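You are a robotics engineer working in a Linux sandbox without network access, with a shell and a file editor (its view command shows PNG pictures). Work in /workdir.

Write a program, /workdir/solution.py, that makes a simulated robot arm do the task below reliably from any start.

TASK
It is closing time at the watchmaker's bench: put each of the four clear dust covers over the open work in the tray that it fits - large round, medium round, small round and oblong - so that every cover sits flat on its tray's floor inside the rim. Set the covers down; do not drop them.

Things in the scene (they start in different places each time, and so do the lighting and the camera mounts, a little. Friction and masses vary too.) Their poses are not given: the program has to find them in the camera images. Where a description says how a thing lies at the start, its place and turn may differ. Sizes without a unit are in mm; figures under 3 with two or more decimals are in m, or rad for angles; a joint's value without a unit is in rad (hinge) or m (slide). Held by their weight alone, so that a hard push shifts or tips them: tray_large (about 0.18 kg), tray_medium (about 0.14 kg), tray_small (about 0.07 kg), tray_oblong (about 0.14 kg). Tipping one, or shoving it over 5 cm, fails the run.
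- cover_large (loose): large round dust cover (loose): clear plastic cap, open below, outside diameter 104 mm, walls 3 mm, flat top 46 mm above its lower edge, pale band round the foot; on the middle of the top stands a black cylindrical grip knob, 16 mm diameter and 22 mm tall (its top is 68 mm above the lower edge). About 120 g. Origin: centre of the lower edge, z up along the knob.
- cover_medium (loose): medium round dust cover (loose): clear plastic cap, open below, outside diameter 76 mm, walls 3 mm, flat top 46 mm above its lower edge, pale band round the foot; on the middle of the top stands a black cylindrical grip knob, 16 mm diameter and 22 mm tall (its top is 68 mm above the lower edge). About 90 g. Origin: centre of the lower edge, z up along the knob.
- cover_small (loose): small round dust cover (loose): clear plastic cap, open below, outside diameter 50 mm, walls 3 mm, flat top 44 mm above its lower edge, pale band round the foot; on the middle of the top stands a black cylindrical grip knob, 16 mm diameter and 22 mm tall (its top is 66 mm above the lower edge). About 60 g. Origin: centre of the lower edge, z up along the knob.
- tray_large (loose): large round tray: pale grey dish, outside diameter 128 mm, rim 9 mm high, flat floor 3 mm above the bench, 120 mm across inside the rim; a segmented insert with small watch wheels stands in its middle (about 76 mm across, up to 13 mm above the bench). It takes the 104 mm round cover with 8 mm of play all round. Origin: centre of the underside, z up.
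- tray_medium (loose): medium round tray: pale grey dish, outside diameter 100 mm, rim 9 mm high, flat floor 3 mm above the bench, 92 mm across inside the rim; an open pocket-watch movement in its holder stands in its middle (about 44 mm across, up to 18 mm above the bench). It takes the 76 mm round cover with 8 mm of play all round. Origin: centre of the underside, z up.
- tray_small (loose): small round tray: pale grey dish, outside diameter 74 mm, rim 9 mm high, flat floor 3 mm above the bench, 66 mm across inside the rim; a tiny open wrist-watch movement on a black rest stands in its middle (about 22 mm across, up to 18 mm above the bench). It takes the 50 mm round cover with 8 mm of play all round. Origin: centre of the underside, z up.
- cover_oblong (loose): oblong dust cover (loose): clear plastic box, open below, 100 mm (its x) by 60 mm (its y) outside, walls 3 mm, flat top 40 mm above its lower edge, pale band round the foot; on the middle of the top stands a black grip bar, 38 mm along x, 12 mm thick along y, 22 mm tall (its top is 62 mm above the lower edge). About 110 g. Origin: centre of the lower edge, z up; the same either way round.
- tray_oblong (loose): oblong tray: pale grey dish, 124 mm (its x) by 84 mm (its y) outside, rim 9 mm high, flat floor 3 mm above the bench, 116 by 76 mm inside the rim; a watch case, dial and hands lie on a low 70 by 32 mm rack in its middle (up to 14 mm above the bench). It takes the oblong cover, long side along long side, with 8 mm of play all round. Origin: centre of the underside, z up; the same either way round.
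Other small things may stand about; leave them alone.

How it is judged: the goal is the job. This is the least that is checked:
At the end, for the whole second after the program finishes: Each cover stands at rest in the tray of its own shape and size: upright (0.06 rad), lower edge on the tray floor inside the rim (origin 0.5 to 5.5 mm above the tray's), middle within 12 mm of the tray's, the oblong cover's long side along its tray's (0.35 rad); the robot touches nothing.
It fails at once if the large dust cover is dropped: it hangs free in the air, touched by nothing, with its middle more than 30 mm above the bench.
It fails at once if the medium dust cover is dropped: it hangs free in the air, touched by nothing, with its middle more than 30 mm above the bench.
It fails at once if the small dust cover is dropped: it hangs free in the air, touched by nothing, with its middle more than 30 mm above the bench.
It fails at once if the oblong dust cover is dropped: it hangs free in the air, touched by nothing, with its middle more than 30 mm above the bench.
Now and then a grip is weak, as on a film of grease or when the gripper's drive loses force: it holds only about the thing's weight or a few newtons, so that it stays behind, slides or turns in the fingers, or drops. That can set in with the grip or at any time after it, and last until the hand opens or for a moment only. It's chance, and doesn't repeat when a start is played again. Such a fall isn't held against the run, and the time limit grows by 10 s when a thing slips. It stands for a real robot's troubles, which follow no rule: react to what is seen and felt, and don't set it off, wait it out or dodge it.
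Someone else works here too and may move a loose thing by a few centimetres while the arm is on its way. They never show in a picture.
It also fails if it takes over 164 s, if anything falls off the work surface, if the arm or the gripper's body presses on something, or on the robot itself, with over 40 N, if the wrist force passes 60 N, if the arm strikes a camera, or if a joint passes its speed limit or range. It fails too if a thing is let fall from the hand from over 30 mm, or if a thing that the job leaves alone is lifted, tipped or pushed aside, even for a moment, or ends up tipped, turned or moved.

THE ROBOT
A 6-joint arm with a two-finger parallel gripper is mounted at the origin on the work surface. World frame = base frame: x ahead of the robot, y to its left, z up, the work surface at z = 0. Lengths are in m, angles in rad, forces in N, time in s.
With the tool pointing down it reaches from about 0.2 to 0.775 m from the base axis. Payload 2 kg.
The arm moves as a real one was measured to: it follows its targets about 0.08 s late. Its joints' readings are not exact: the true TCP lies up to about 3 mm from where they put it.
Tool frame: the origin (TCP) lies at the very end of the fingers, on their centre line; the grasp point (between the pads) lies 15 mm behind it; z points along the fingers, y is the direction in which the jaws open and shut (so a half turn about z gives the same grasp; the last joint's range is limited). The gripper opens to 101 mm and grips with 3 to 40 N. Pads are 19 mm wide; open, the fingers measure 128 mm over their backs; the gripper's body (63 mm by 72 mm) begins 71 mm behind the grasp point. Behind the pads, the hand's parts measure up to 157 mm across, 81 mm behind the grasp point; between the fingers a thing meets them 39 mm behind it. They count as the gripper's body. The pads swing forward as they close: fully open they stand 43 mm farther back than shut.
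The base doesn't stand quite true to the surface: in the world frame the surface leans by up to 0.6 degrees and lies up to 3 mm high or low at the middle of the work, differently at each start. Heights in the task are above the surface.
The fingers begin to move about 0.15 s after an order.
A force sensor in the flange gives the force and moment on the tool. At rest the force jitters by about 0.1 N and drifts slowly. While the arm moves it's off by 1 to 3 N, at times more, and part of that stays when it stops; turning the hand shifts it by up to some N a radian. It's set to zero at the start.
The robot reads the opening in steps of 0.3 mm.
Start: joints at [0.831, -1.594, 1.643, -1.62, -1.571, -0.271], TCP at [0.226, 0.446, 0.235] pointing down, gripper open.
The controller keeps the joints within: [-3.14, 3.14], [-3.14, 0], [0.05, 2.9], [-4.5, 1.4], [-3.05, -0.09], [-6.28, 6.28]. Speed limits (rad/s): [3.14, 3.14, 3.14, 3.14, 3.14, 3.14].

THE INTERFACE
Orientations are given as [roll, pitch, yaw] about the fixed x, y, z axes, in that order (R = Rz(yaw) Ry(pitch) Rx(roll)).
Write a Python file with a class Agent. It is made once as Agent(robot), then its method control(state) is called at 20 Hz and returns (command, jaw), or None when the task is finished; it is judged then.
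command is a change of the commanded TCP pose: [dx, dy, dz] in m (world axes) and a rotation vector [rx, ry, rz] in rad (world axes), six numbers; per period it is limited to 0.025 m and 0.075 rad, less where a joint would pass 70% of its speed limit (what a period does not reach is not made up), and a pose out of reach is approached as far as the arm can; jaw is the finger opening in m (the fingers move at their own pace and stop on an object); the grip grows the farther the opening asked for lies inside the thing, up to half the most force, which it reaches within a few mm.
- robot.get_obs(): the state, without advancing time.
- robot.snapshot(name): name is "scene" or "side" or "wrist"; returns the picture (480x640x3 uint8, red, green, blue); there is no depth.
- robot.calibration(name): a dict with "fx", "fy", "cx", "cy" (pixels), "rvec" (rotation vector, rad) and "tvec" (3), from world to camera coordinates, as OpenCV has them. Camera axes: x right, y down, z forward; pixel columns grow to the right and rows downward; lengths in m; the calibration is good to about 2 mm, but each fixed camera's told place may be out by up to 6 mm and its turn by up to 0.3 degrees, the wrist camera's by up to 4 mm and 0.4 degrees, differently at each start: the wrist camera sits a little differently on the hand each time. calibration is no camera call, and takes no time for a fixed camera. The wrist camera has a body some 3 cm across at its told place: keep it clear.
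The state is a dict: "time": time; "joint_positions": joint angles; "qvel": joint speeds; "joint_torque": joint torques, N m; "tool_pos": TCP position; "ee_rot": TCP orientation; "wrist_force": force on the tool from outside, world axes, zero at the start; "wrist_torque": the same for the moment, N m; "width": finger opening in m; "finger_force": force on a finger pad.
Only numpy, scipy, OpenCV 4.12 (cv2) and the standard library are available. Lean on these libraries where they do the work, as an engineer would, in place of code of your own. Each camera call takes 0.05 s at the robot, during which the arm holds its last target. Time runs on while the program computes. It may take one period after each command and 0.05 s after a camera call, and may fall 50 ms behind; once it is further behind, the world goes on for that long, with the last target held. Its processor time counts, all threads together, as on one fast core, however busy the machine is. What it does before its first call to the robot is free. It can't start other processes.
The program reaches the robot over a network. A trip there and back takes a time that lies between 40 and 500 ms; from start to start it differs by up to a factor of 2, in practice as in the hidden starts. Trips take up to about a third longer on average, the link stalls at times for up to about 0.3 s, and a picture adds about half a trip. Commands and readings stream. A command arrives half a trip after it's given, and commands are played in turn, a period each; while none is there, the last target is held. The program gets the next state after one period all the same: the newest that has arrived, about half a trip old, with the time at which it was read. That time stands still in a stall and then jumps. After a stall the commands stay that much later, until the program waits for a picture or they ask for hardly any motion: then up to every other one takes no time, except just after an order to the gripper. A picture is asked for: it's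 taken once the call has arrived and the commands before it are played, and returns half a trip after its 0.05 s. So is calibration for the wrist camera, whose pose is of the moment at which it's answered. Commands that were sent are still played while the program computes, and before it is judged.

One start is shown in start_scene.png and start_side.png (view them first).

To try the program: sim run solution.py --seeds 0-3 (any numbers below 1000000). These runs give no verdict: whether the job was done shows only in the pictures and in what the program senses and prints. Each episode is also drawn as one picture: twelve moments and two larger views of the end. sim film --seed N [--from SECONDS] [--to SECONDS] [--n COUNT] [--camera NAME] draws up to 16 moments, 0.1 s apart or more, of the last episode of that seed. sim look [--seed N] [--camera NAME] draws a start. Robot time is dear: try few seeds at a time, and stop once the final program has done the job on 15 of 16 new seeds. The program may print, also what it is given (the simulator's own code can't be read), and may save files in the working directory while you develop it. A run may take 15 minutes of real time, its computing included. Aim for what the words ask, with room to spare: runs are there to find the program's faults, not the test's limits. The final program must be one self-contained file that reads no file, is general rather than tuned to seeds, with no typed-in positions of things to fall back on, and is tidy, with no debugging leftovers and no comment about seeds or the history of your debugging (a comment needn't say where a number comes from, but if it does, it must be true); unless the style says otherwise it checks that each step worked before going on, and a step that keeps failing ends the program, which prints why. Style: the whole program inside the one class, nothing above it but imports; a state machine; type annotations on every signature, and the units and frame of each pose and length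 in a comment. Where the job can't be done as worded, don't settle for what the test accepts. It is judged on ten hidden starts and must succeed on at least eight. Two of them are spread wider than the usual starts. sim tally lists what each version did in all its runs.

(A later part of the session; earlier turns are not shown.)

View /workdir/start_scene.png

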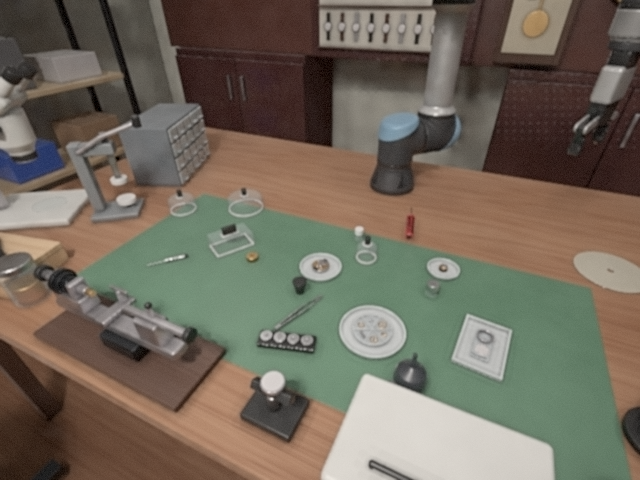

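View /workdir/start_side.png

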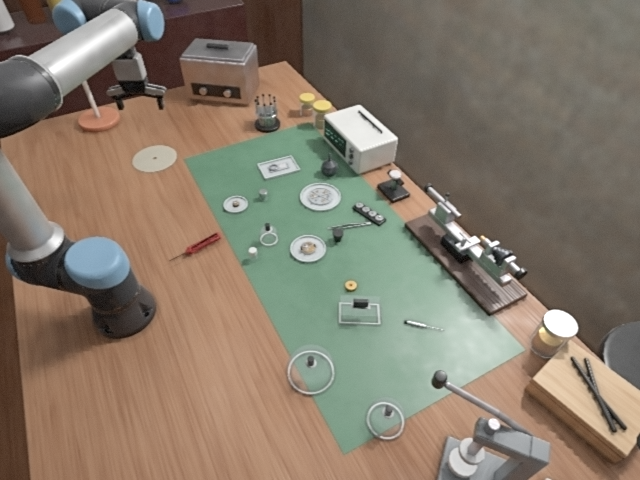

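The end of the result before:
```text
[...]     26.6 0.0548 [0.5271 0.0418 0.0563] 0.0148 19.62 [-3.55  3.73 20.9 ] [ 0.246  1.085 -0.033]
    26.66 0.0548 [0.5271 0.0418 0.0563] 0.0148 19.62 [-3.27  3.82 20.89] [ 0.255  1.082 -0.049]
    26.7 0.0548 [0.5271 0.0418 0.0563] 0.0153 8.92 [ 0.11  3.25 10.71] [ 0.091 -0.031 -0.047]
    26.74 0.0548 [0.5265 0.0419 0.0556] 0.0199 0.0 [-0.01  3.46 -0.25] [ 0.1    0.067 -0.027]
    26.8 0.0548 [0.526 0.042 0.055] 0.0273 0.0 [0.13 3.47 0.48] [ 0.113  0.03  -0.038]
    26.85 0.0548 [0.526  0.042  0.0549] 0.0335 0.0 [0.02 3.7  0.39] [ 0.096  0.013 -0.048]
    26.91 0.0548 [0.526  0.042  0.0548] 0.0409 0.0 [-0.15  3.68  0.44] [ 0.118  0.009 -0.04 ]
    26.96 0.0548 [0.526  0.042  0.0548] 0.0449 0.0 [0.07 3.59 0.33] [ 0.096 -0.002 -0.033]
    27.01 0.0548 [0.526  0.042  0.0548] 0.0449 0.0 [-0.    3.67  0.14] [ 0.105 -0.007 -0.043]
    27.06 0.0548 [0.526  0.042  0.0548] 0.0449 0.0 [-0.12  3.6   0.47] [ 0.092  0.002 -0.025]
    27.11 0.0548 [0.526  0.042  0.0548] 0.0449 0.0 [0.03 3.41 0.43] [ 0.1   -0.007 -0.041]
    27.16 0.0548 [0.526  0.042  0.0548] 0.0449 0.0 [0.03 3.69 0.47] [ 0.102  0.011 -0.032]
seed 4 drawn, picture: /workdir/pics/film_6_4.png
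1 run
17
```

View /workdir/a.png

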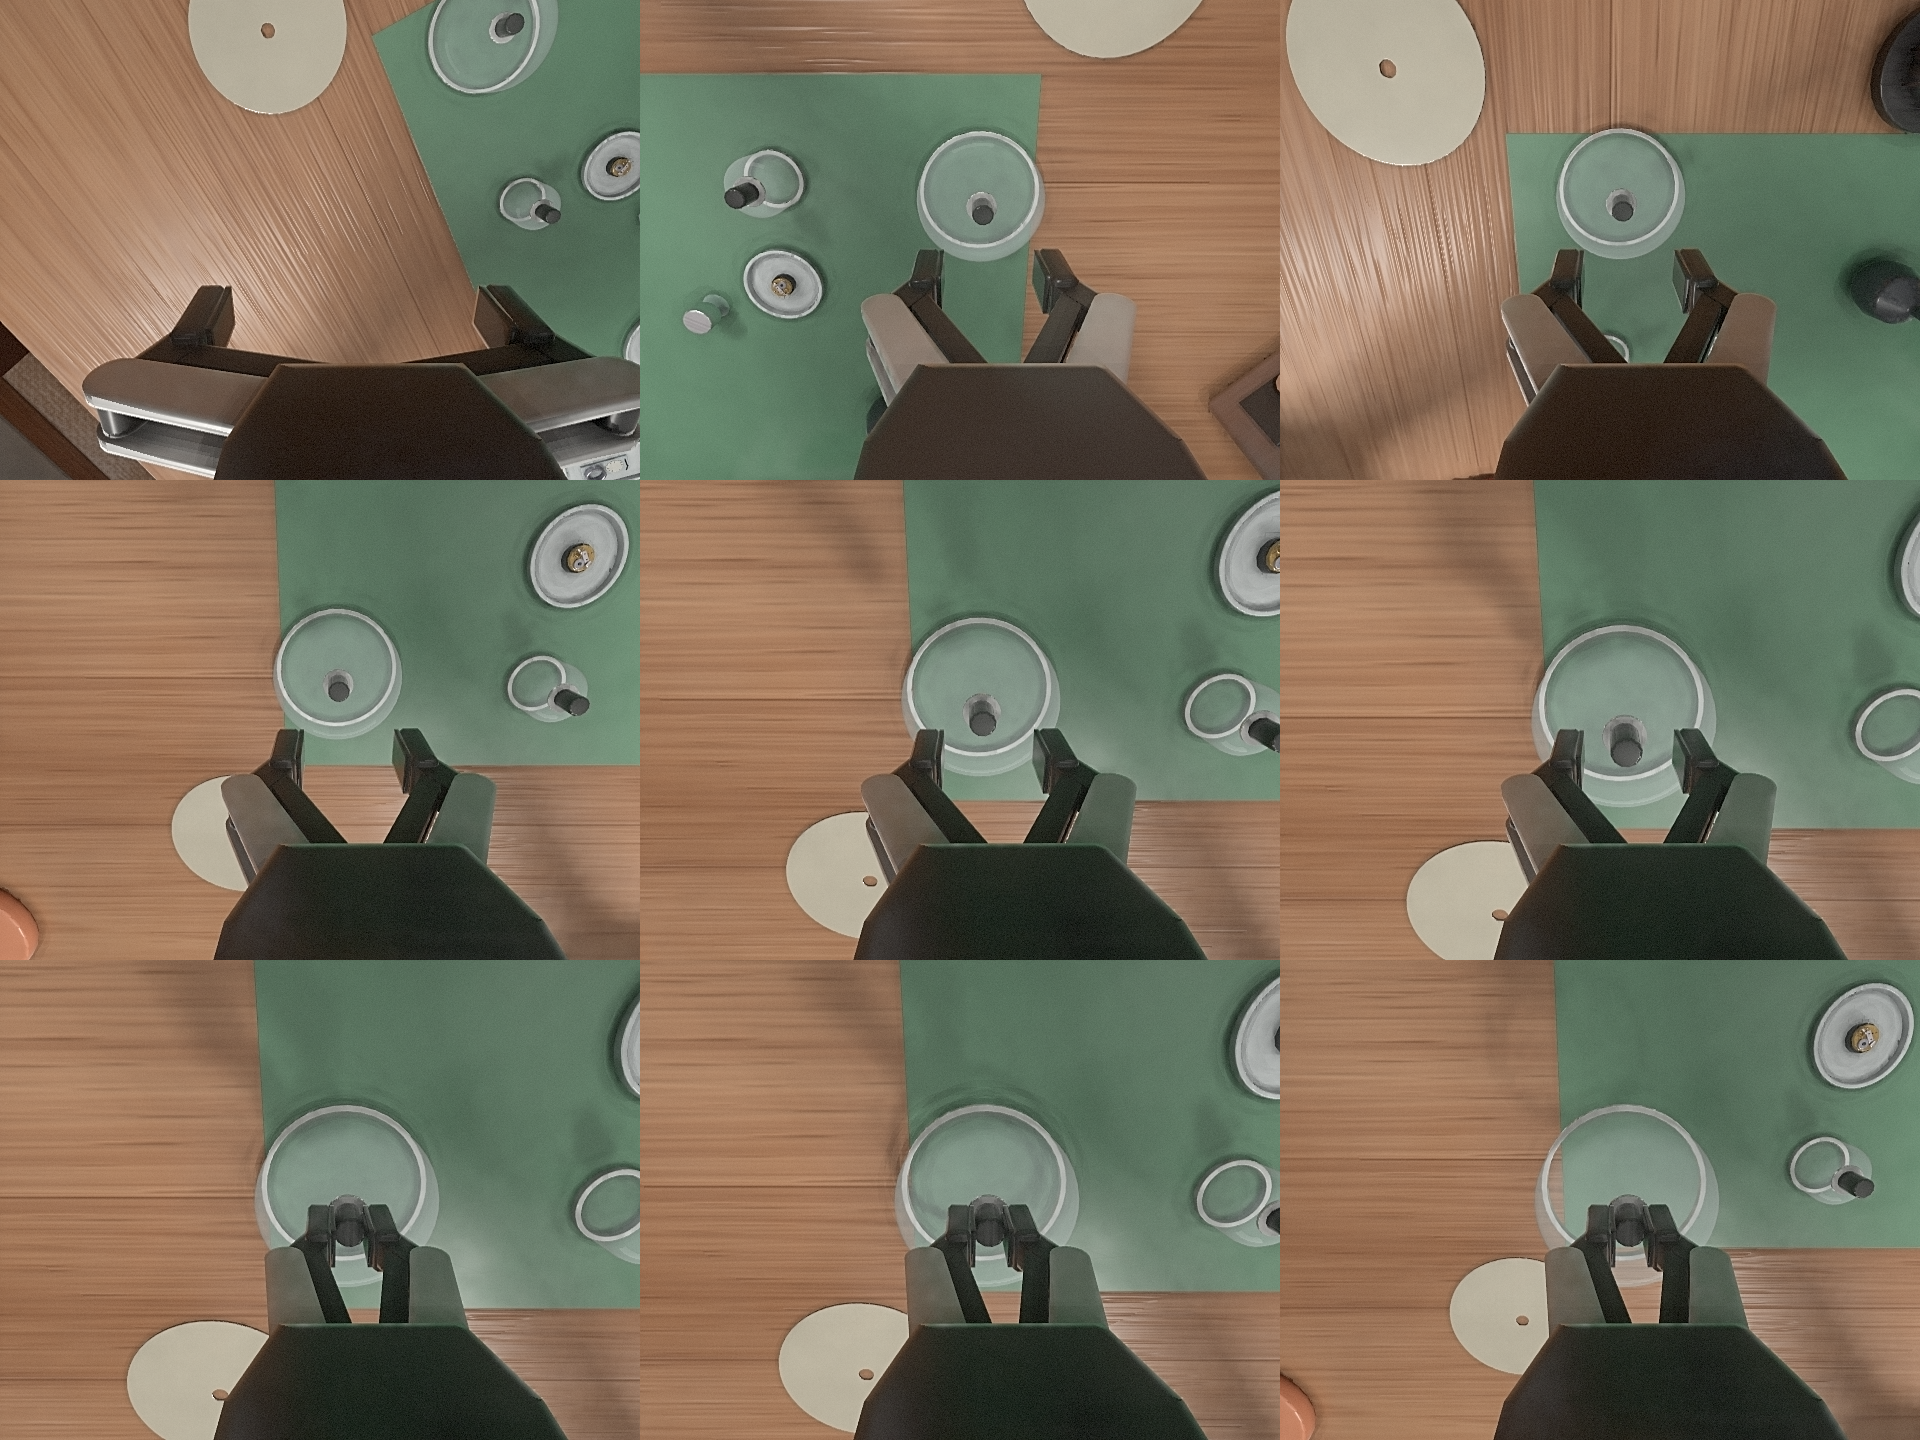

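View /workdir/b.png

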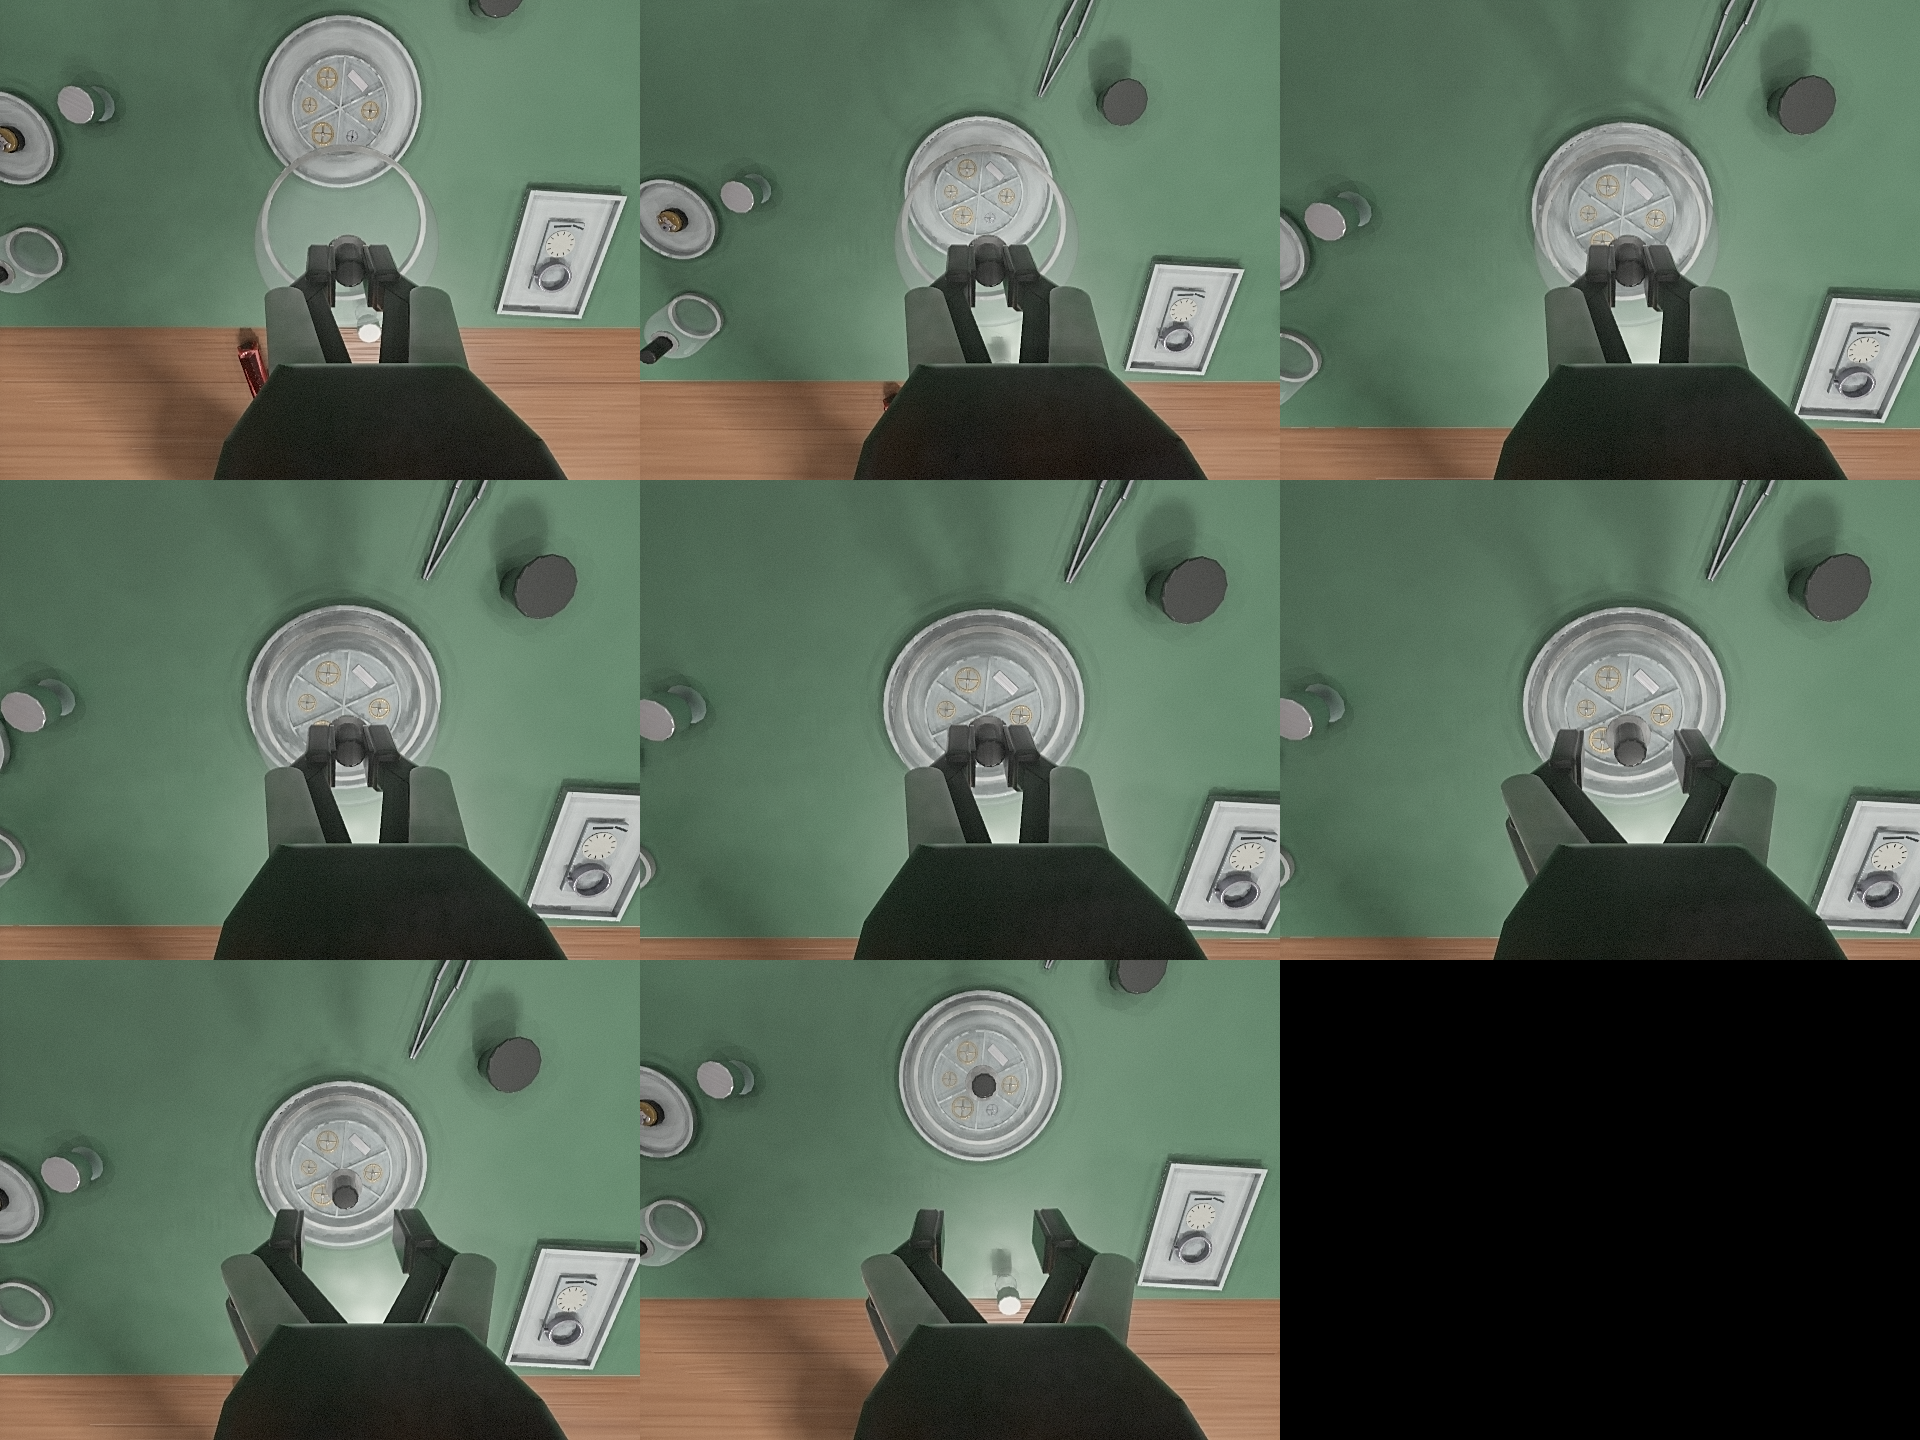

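```bash
cd /workdir; python3 -c "
import pickle,cv2,numpy as np
D=pickle.load(open('data/close_4.pkl','rb'));I=[d['im'][...,::-1] for d in D]
S=pickle.load(open('data/survey_4.pkl','rb'));J=[d['im'][...,::-1] for d in S]
def z(im,x,y,w=210): return cv2.resize(im[y:y+w,x:x+w],(630,630),interpolation=cv2.INTER_CUBIC)
cv2.imwrite('a.png',np.vstack([np.hstack([z(I[4],240,120),z(I[8],240,130),z(I[9],240,0)]),np.hstack([z(I[16],240,10),z(I[11],240,110),z(cv2.imread('pics/look_13.png'),400,0)])]))
cv2.imwrite('b.png',np.vstack([np.hstack([z(J[4],160,260,105),z(J[4],450,260,105),z(I[3],250,230,210)]),np.hstack([z(J[2],160,260,105),z(J[2],450,260,105),z(I[14],430,270)])]))"
```

View /workdir/a.png

View /workdir/b.png

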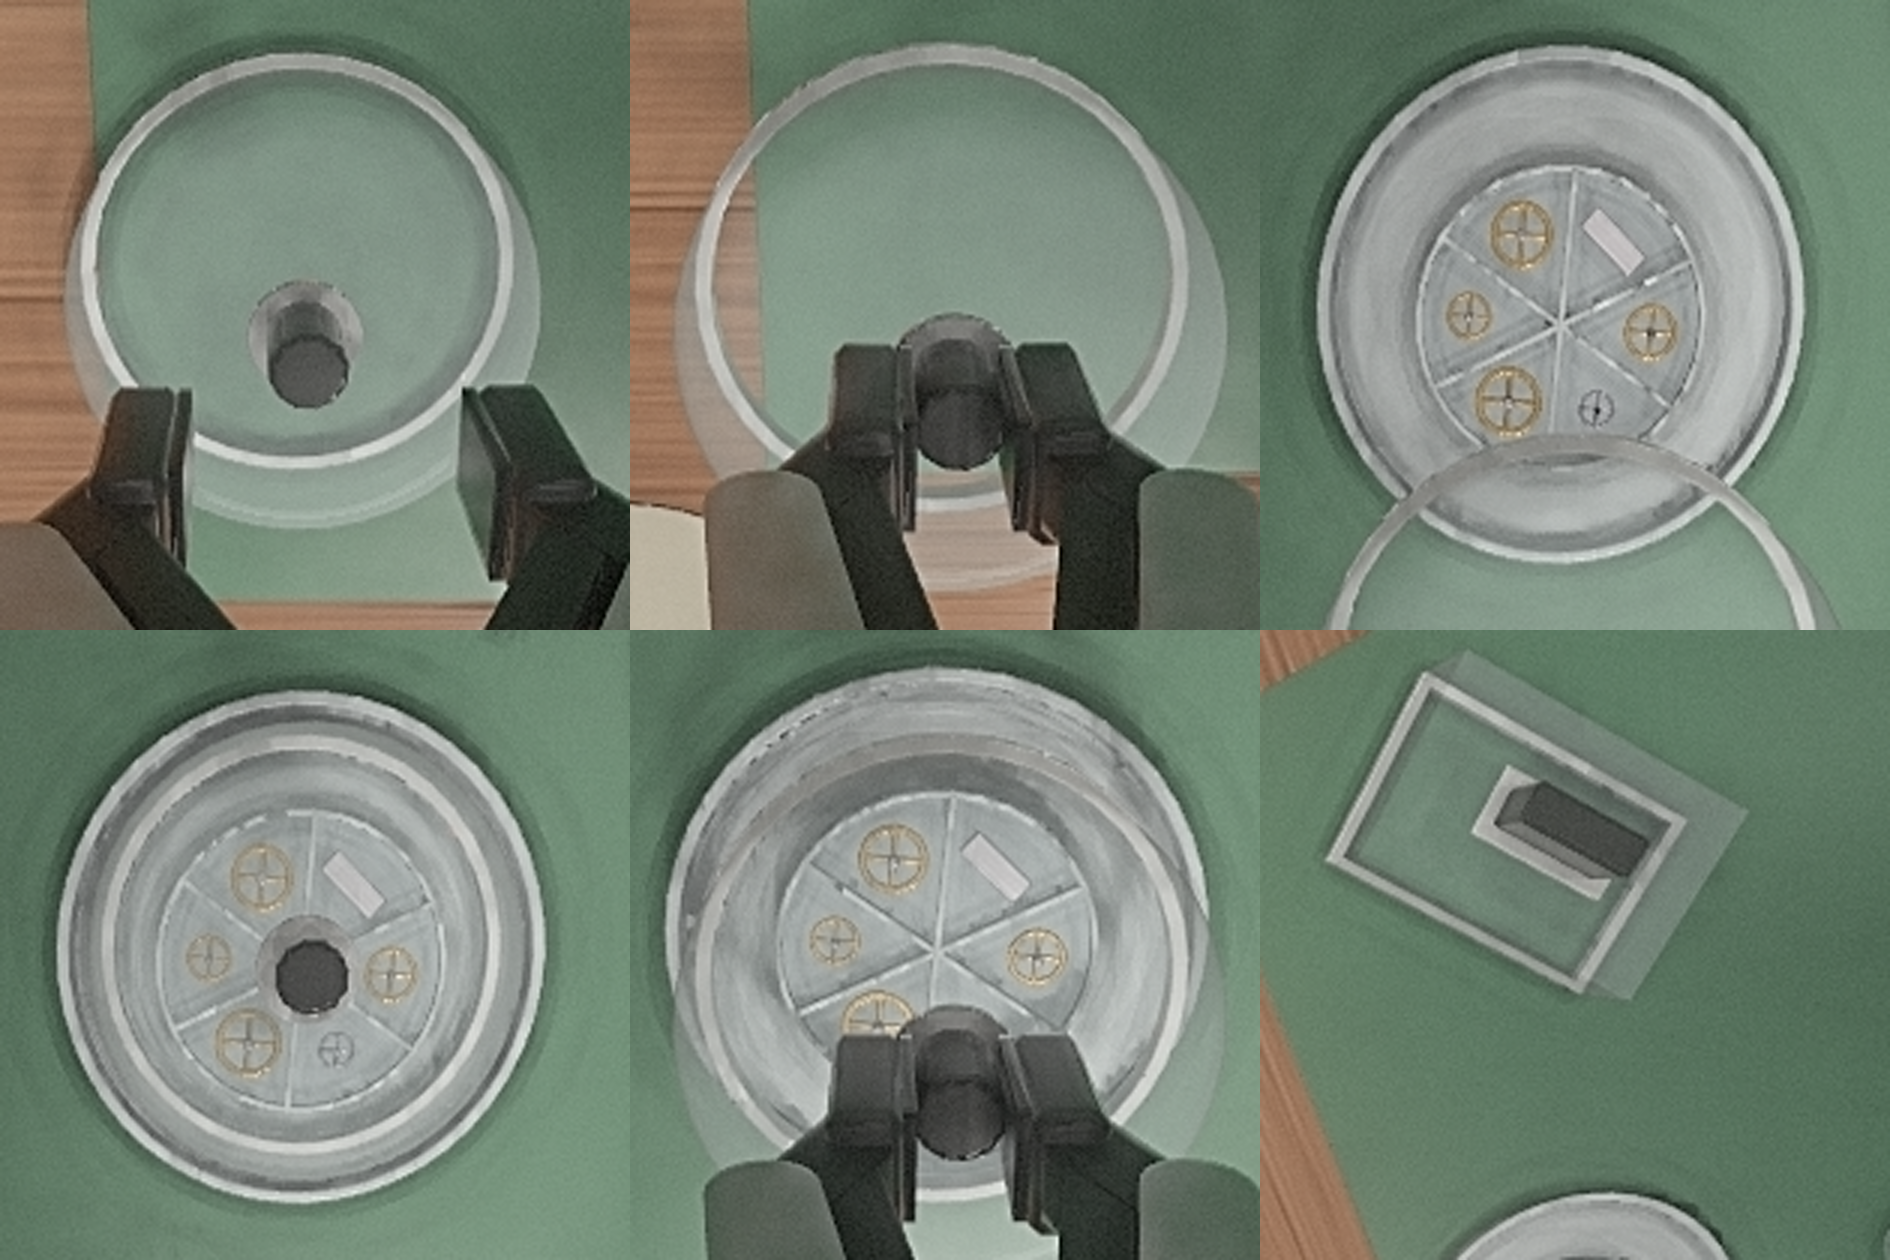

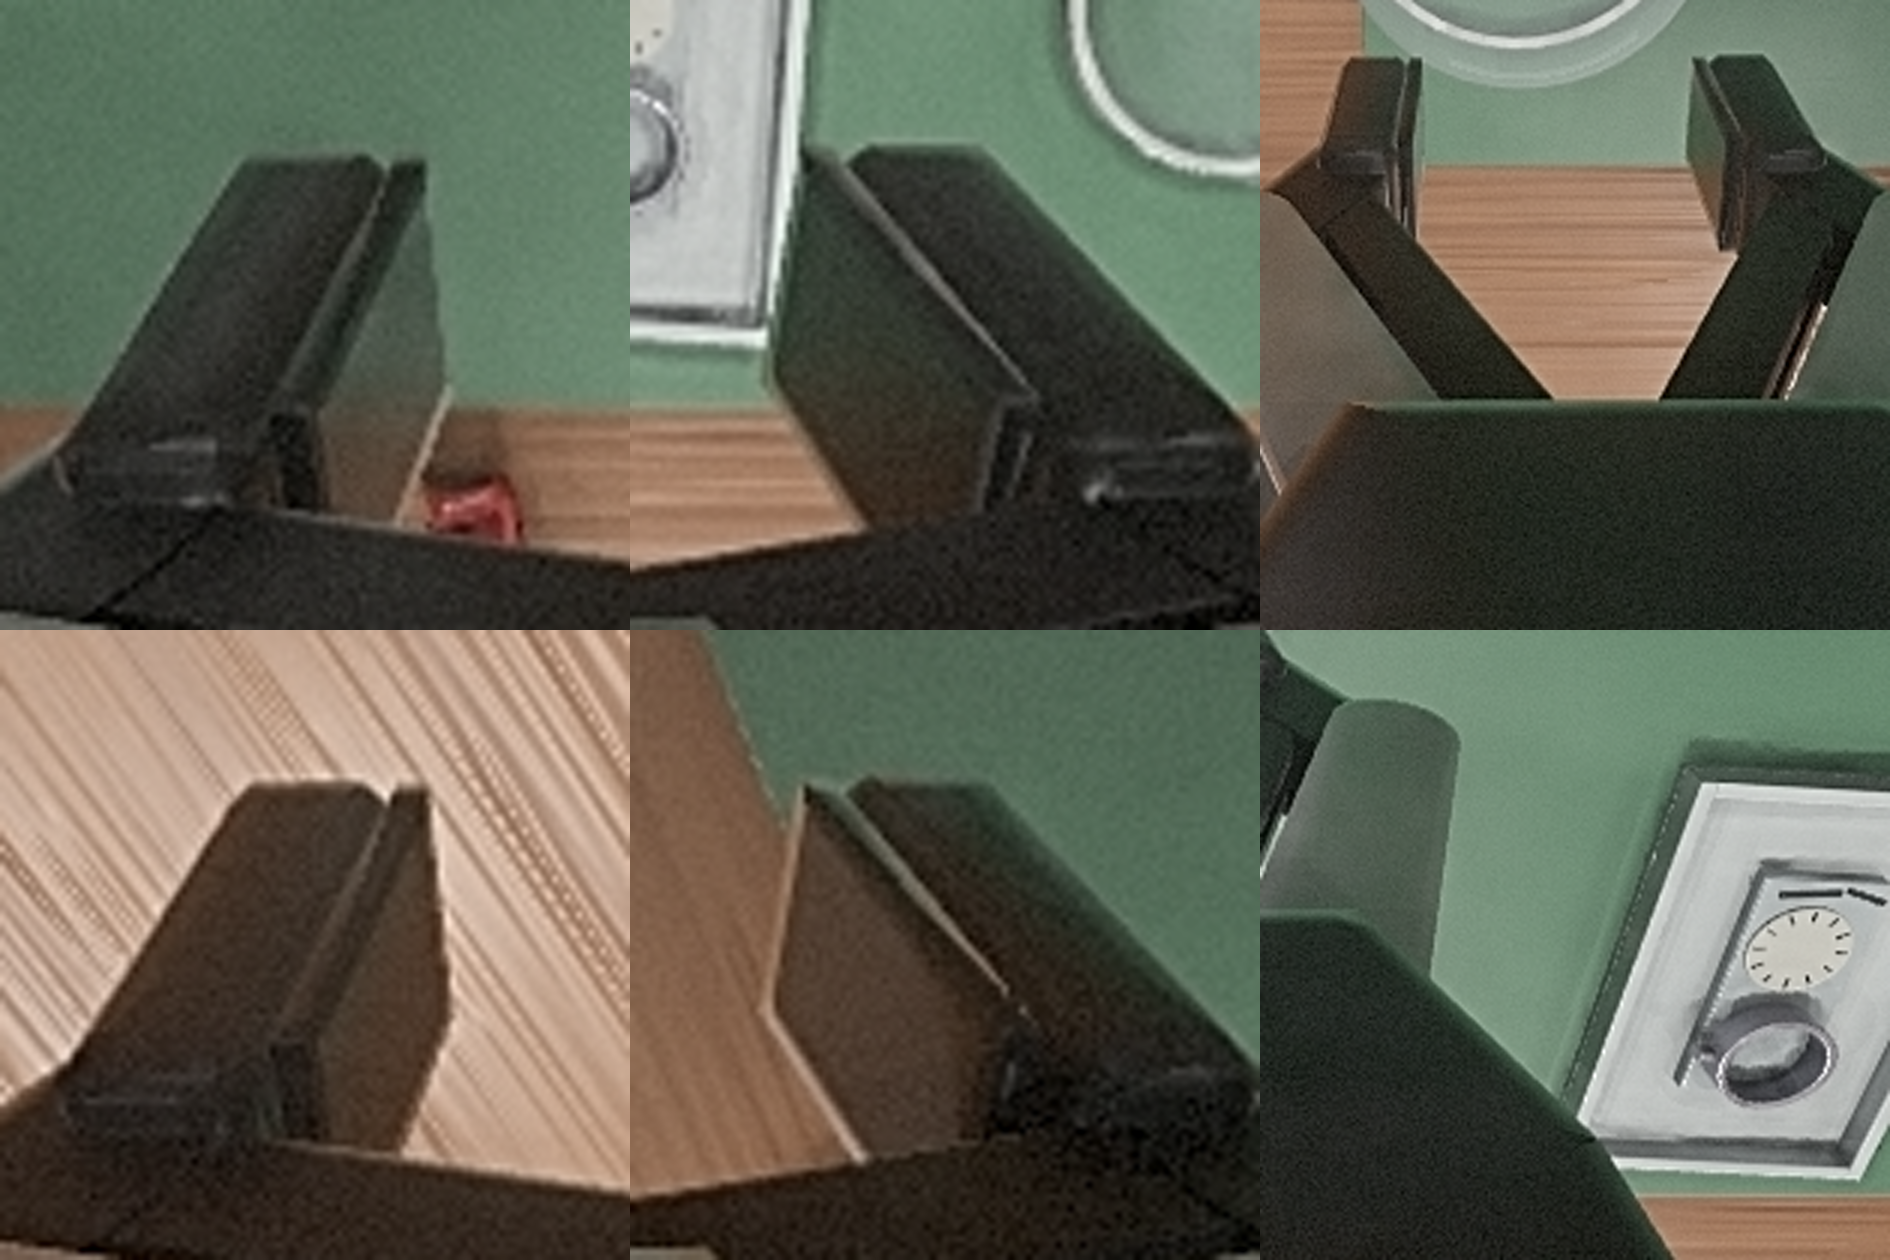

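```bash
cd /workdir; cat > dev/geo.py <<'E'
# offline: estimate band geometry, true hand-eye and finger geometry from the saved close views
import pickle,cv2,numpy as np
from scipy.spatial.transform import Rotation as R
from scipy.optimize import least_squares
D=pickle.load(open('data/close_4.pkl','rb')); S=pickle.load(open('data/survey_4.pkl','rb'))
c=D[0]['c'];K=np.array([[c['fx'],0,c['cx']],[0,c['fy'],c['cy']],[0,0,1]])
def tool(d): return R.from_euler('xyz',d['o']['ee_rot']).as_matrix(),d['o']['tool_pos']
Rt,pt=tool(D[0]);Rm=cv2.Rodrigues(c['rvec'])[0];hp=Rt.T@(-Rm.T@c['tvec']-pt);hR=Rt.T@Rm.T
def proj(P,d,h):
    Rt,pt=tool(d);Rc=Rt@R.from_rotvec(h[3:6]).as_matrix()@hR;pc=pt+Rt@(hp+h[:3])
    q=(P-pc)@Rc@K.T;return q[:,:2]/q[:,2:]
a=np.linspace(0,2*np.pi,90,endpoint=False);U=np.c_[np.cos(a),np.sin(a),0*a]
def edges(d,P,N,h,reach):
    g=cv2.GaussianBlur(d['im'].min(2).astype(np.float32),(0,0),0.7)
    uv=proj(P,d,h);n=proj(P+N*1e-4,d,h)-uv;n/=np.linalg.norm(n,axis=1)[:,None]
    s=np.arange(-reach-1,reach+1.01,.25);X=(uv[:,None]+n[:,None]*s[None,:,None]).astype(np.float32)
    p=cv2.remap(g,X[...,0],X[...,1],cv2.INTER_CUBIC);gr=p[:,:-6]-p[:,6:];k=gr.argmax(1)
    return uv+n*s[3:-3][k][:,None],n,gr.max(1)>10
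# params: h(6), cover xyz, tray xyz, small cover xyz, small tray xyz, band outer r offset, band z, band inner r offset
x=np.r_[np.zeros(6),.411,.499,0,.526,.042,0,.397,.324,0,.501,.312,0,0,.004,-.003]
def curves(x):
    o=[]
    for d in D[1:6]+[S[3]]:
        o+=[(d,x[6:9]+U*(.052+x[18])+[0,0,x[19]],U,'bo'),(d,x[6:9]+U*(.052+x[20])+[0,0,x[19]],-U,'bi'),(d,x[6:9]+U*.008+[0,0,.068],-U,'k')]
    for d in [D[9],D[15],D[16],S[3],S[4],S[5]]: o+=[(d,x[9:12]+U*.064+[0,0,.009],U,'t')]
    for d in [D[0],D[1],D[3],S[3],S[4]]: o+=[(d,x[12:15]+U*(.025+x[18])+[0,0,x[19]],U,'so'),(d,x[15:18]+U*.037+[0,0,.009],U,'st')]
    return o
for reach in [8,6,4,3,2,2,1.5]:
    E=[edges(d,P,N,x[:6],reach) for d,P,N,_ in curves(x)]
    def res(y,sep=False):
        r=[(((proj(P,d,y[:6])-e)*n).sum(1))[ok] for (d,P,N,_),(e,n,ok) in zip(curves(y),E)]
        return r if sep else np.concatenate(r+[y[:3]/.004,y[3:6]/.005])
    x=least_squares(res,x,loss='cauchy',f_scale=.5,x_scale=1e-3).x
print(np.round(x*1000,1))
for (d,P,N,nm),r in zip(curves(x),res(x,True)): print(nm,len(r),np.round(np.median(r),2) if len(r) else 0,np.round(np.median(abs(r)),2) if len(r) else 0,end=' | ')
print()
h=x[:6];Rc=R.from_rotvec(h[3:6]).as_matrix()@hR;pc=hp+h[:3]
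def back(u,v,xx):
    r=Rc@np.linalg.solve(K,[u,v,1]);return np.round((pc+r*(xx-pc[0])/r[0])*1000,1)
for nm,(u,v) in dict(Lin=(160+428/6,260+158/6),Lout=(160+247/6,260+156/6),Lback=(160+70/6,260+437/6),Rin=(450+172/6,260+150/6),Rout=(450+350/6,260+148/6),Rback=(450+610/6,260+410/6)).items(): print(nm,back(u-.5,v-.5,.0095))
print(back(160+445/6-.5,260+385/6-.5,-.0095),back(450+143/6-.5,260+380/6-.5,-.0095))
# lever knob
def ray(d,u,v):
    c=d['c'];Rm=cv2.Rodrigues(c['rvec'])[0];r=Rm.T@np.array([(u-c['cx'])/c['fx'],(v-c['cy'])/c['fy'],1]);return -Rm.T@c['tvec'],r/np.linalg.norm(r)
for A,B in [((104,595-480),(429,865-480)),((520,829-480),(303,613-480))]:
    (p,r),(q,s)=ray(S[0],*A),ray(S[1],*B);t=np.linalg.lstsq(np.c_[r,-s],q-p,rcond=None)[0];print(p+t[0]*r,q+t[1]*s)
E
python3 dev/geo.py
```

```text
[ 7.000e-01  1.000e-01 -2.100e+00 -1.200e+00  2.200e+00  2.800e+00
  4.120e+02  5.004e+02  7.000e-01  5.258e+02  4.140e+01  2.200e+00
  3.997e+02  3.217e+02  8.000e-01  5.024e+02  3.120e+02  2.800e+00
  5.000e-01  8.000e+00 -3.000e+00]
bo 90 0.01 0.25 | bi 90 -0.01 0.24 | k 90 -0.23 0.27 | bo 90 0.0 0.25 | bi 90 -0.01 0.24 | k 90 -0.25 0.25 | bo 90 -0.0 0.24 | bi 90 -0.01 0.23 | k 90 -0.25 0.26 | bo 85 -0.24 0.25 | bi 84 0.01 0.23 | k 88 -0.25 0.25 | bo 80 -0.24 0.26 | bi 78 0.01 0.24 | k 79 -0.24 0.25 | bo 90 0.01 0.25 | bi 90 -0.25 0.25 | k 76 0.01 0.26 | t 88 0.01 0.24 | t 81 -0.01 0.24 | t 90 0.01 0.24 | t 90 -0.01 0.01 | t 90 0.0 0.24 | t 90 0.01 0.02 | so 79 0.24 0.25 | st 65 -0.0 0.25 | so 74 0.23 0.24 | st 90 -0.22 0.23 | so 83 0.24 0.25 | st 90 -0.01 0.13 | so 90 0.24 0.26 | st 90 -0.0 0.26 | so 81 0.01 0.24 | st 90 -0.01 0.24 | 
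Lin [  9.5 -50.2 -43.3]
Lout [  9.5 -62.6 -42.9]
Lback [  9.5 -62.7 -74.3]
Rin [  9.5  50.9 -42.6]
Rout [  9.5  63.1 -42.4]
Rback [  9.5  63.8 -72.3]
[ -9.5 -51.  -42.3] [ -9.5  51.9 -42.1]
[ 0.48236703 -0.60085184  0.26982162] [ 0.45968596 -0.58326127  0.26507098]
[0.66440192 0.412923   0.08158567] [0.66598599 0.41061678 0.07938314]
```

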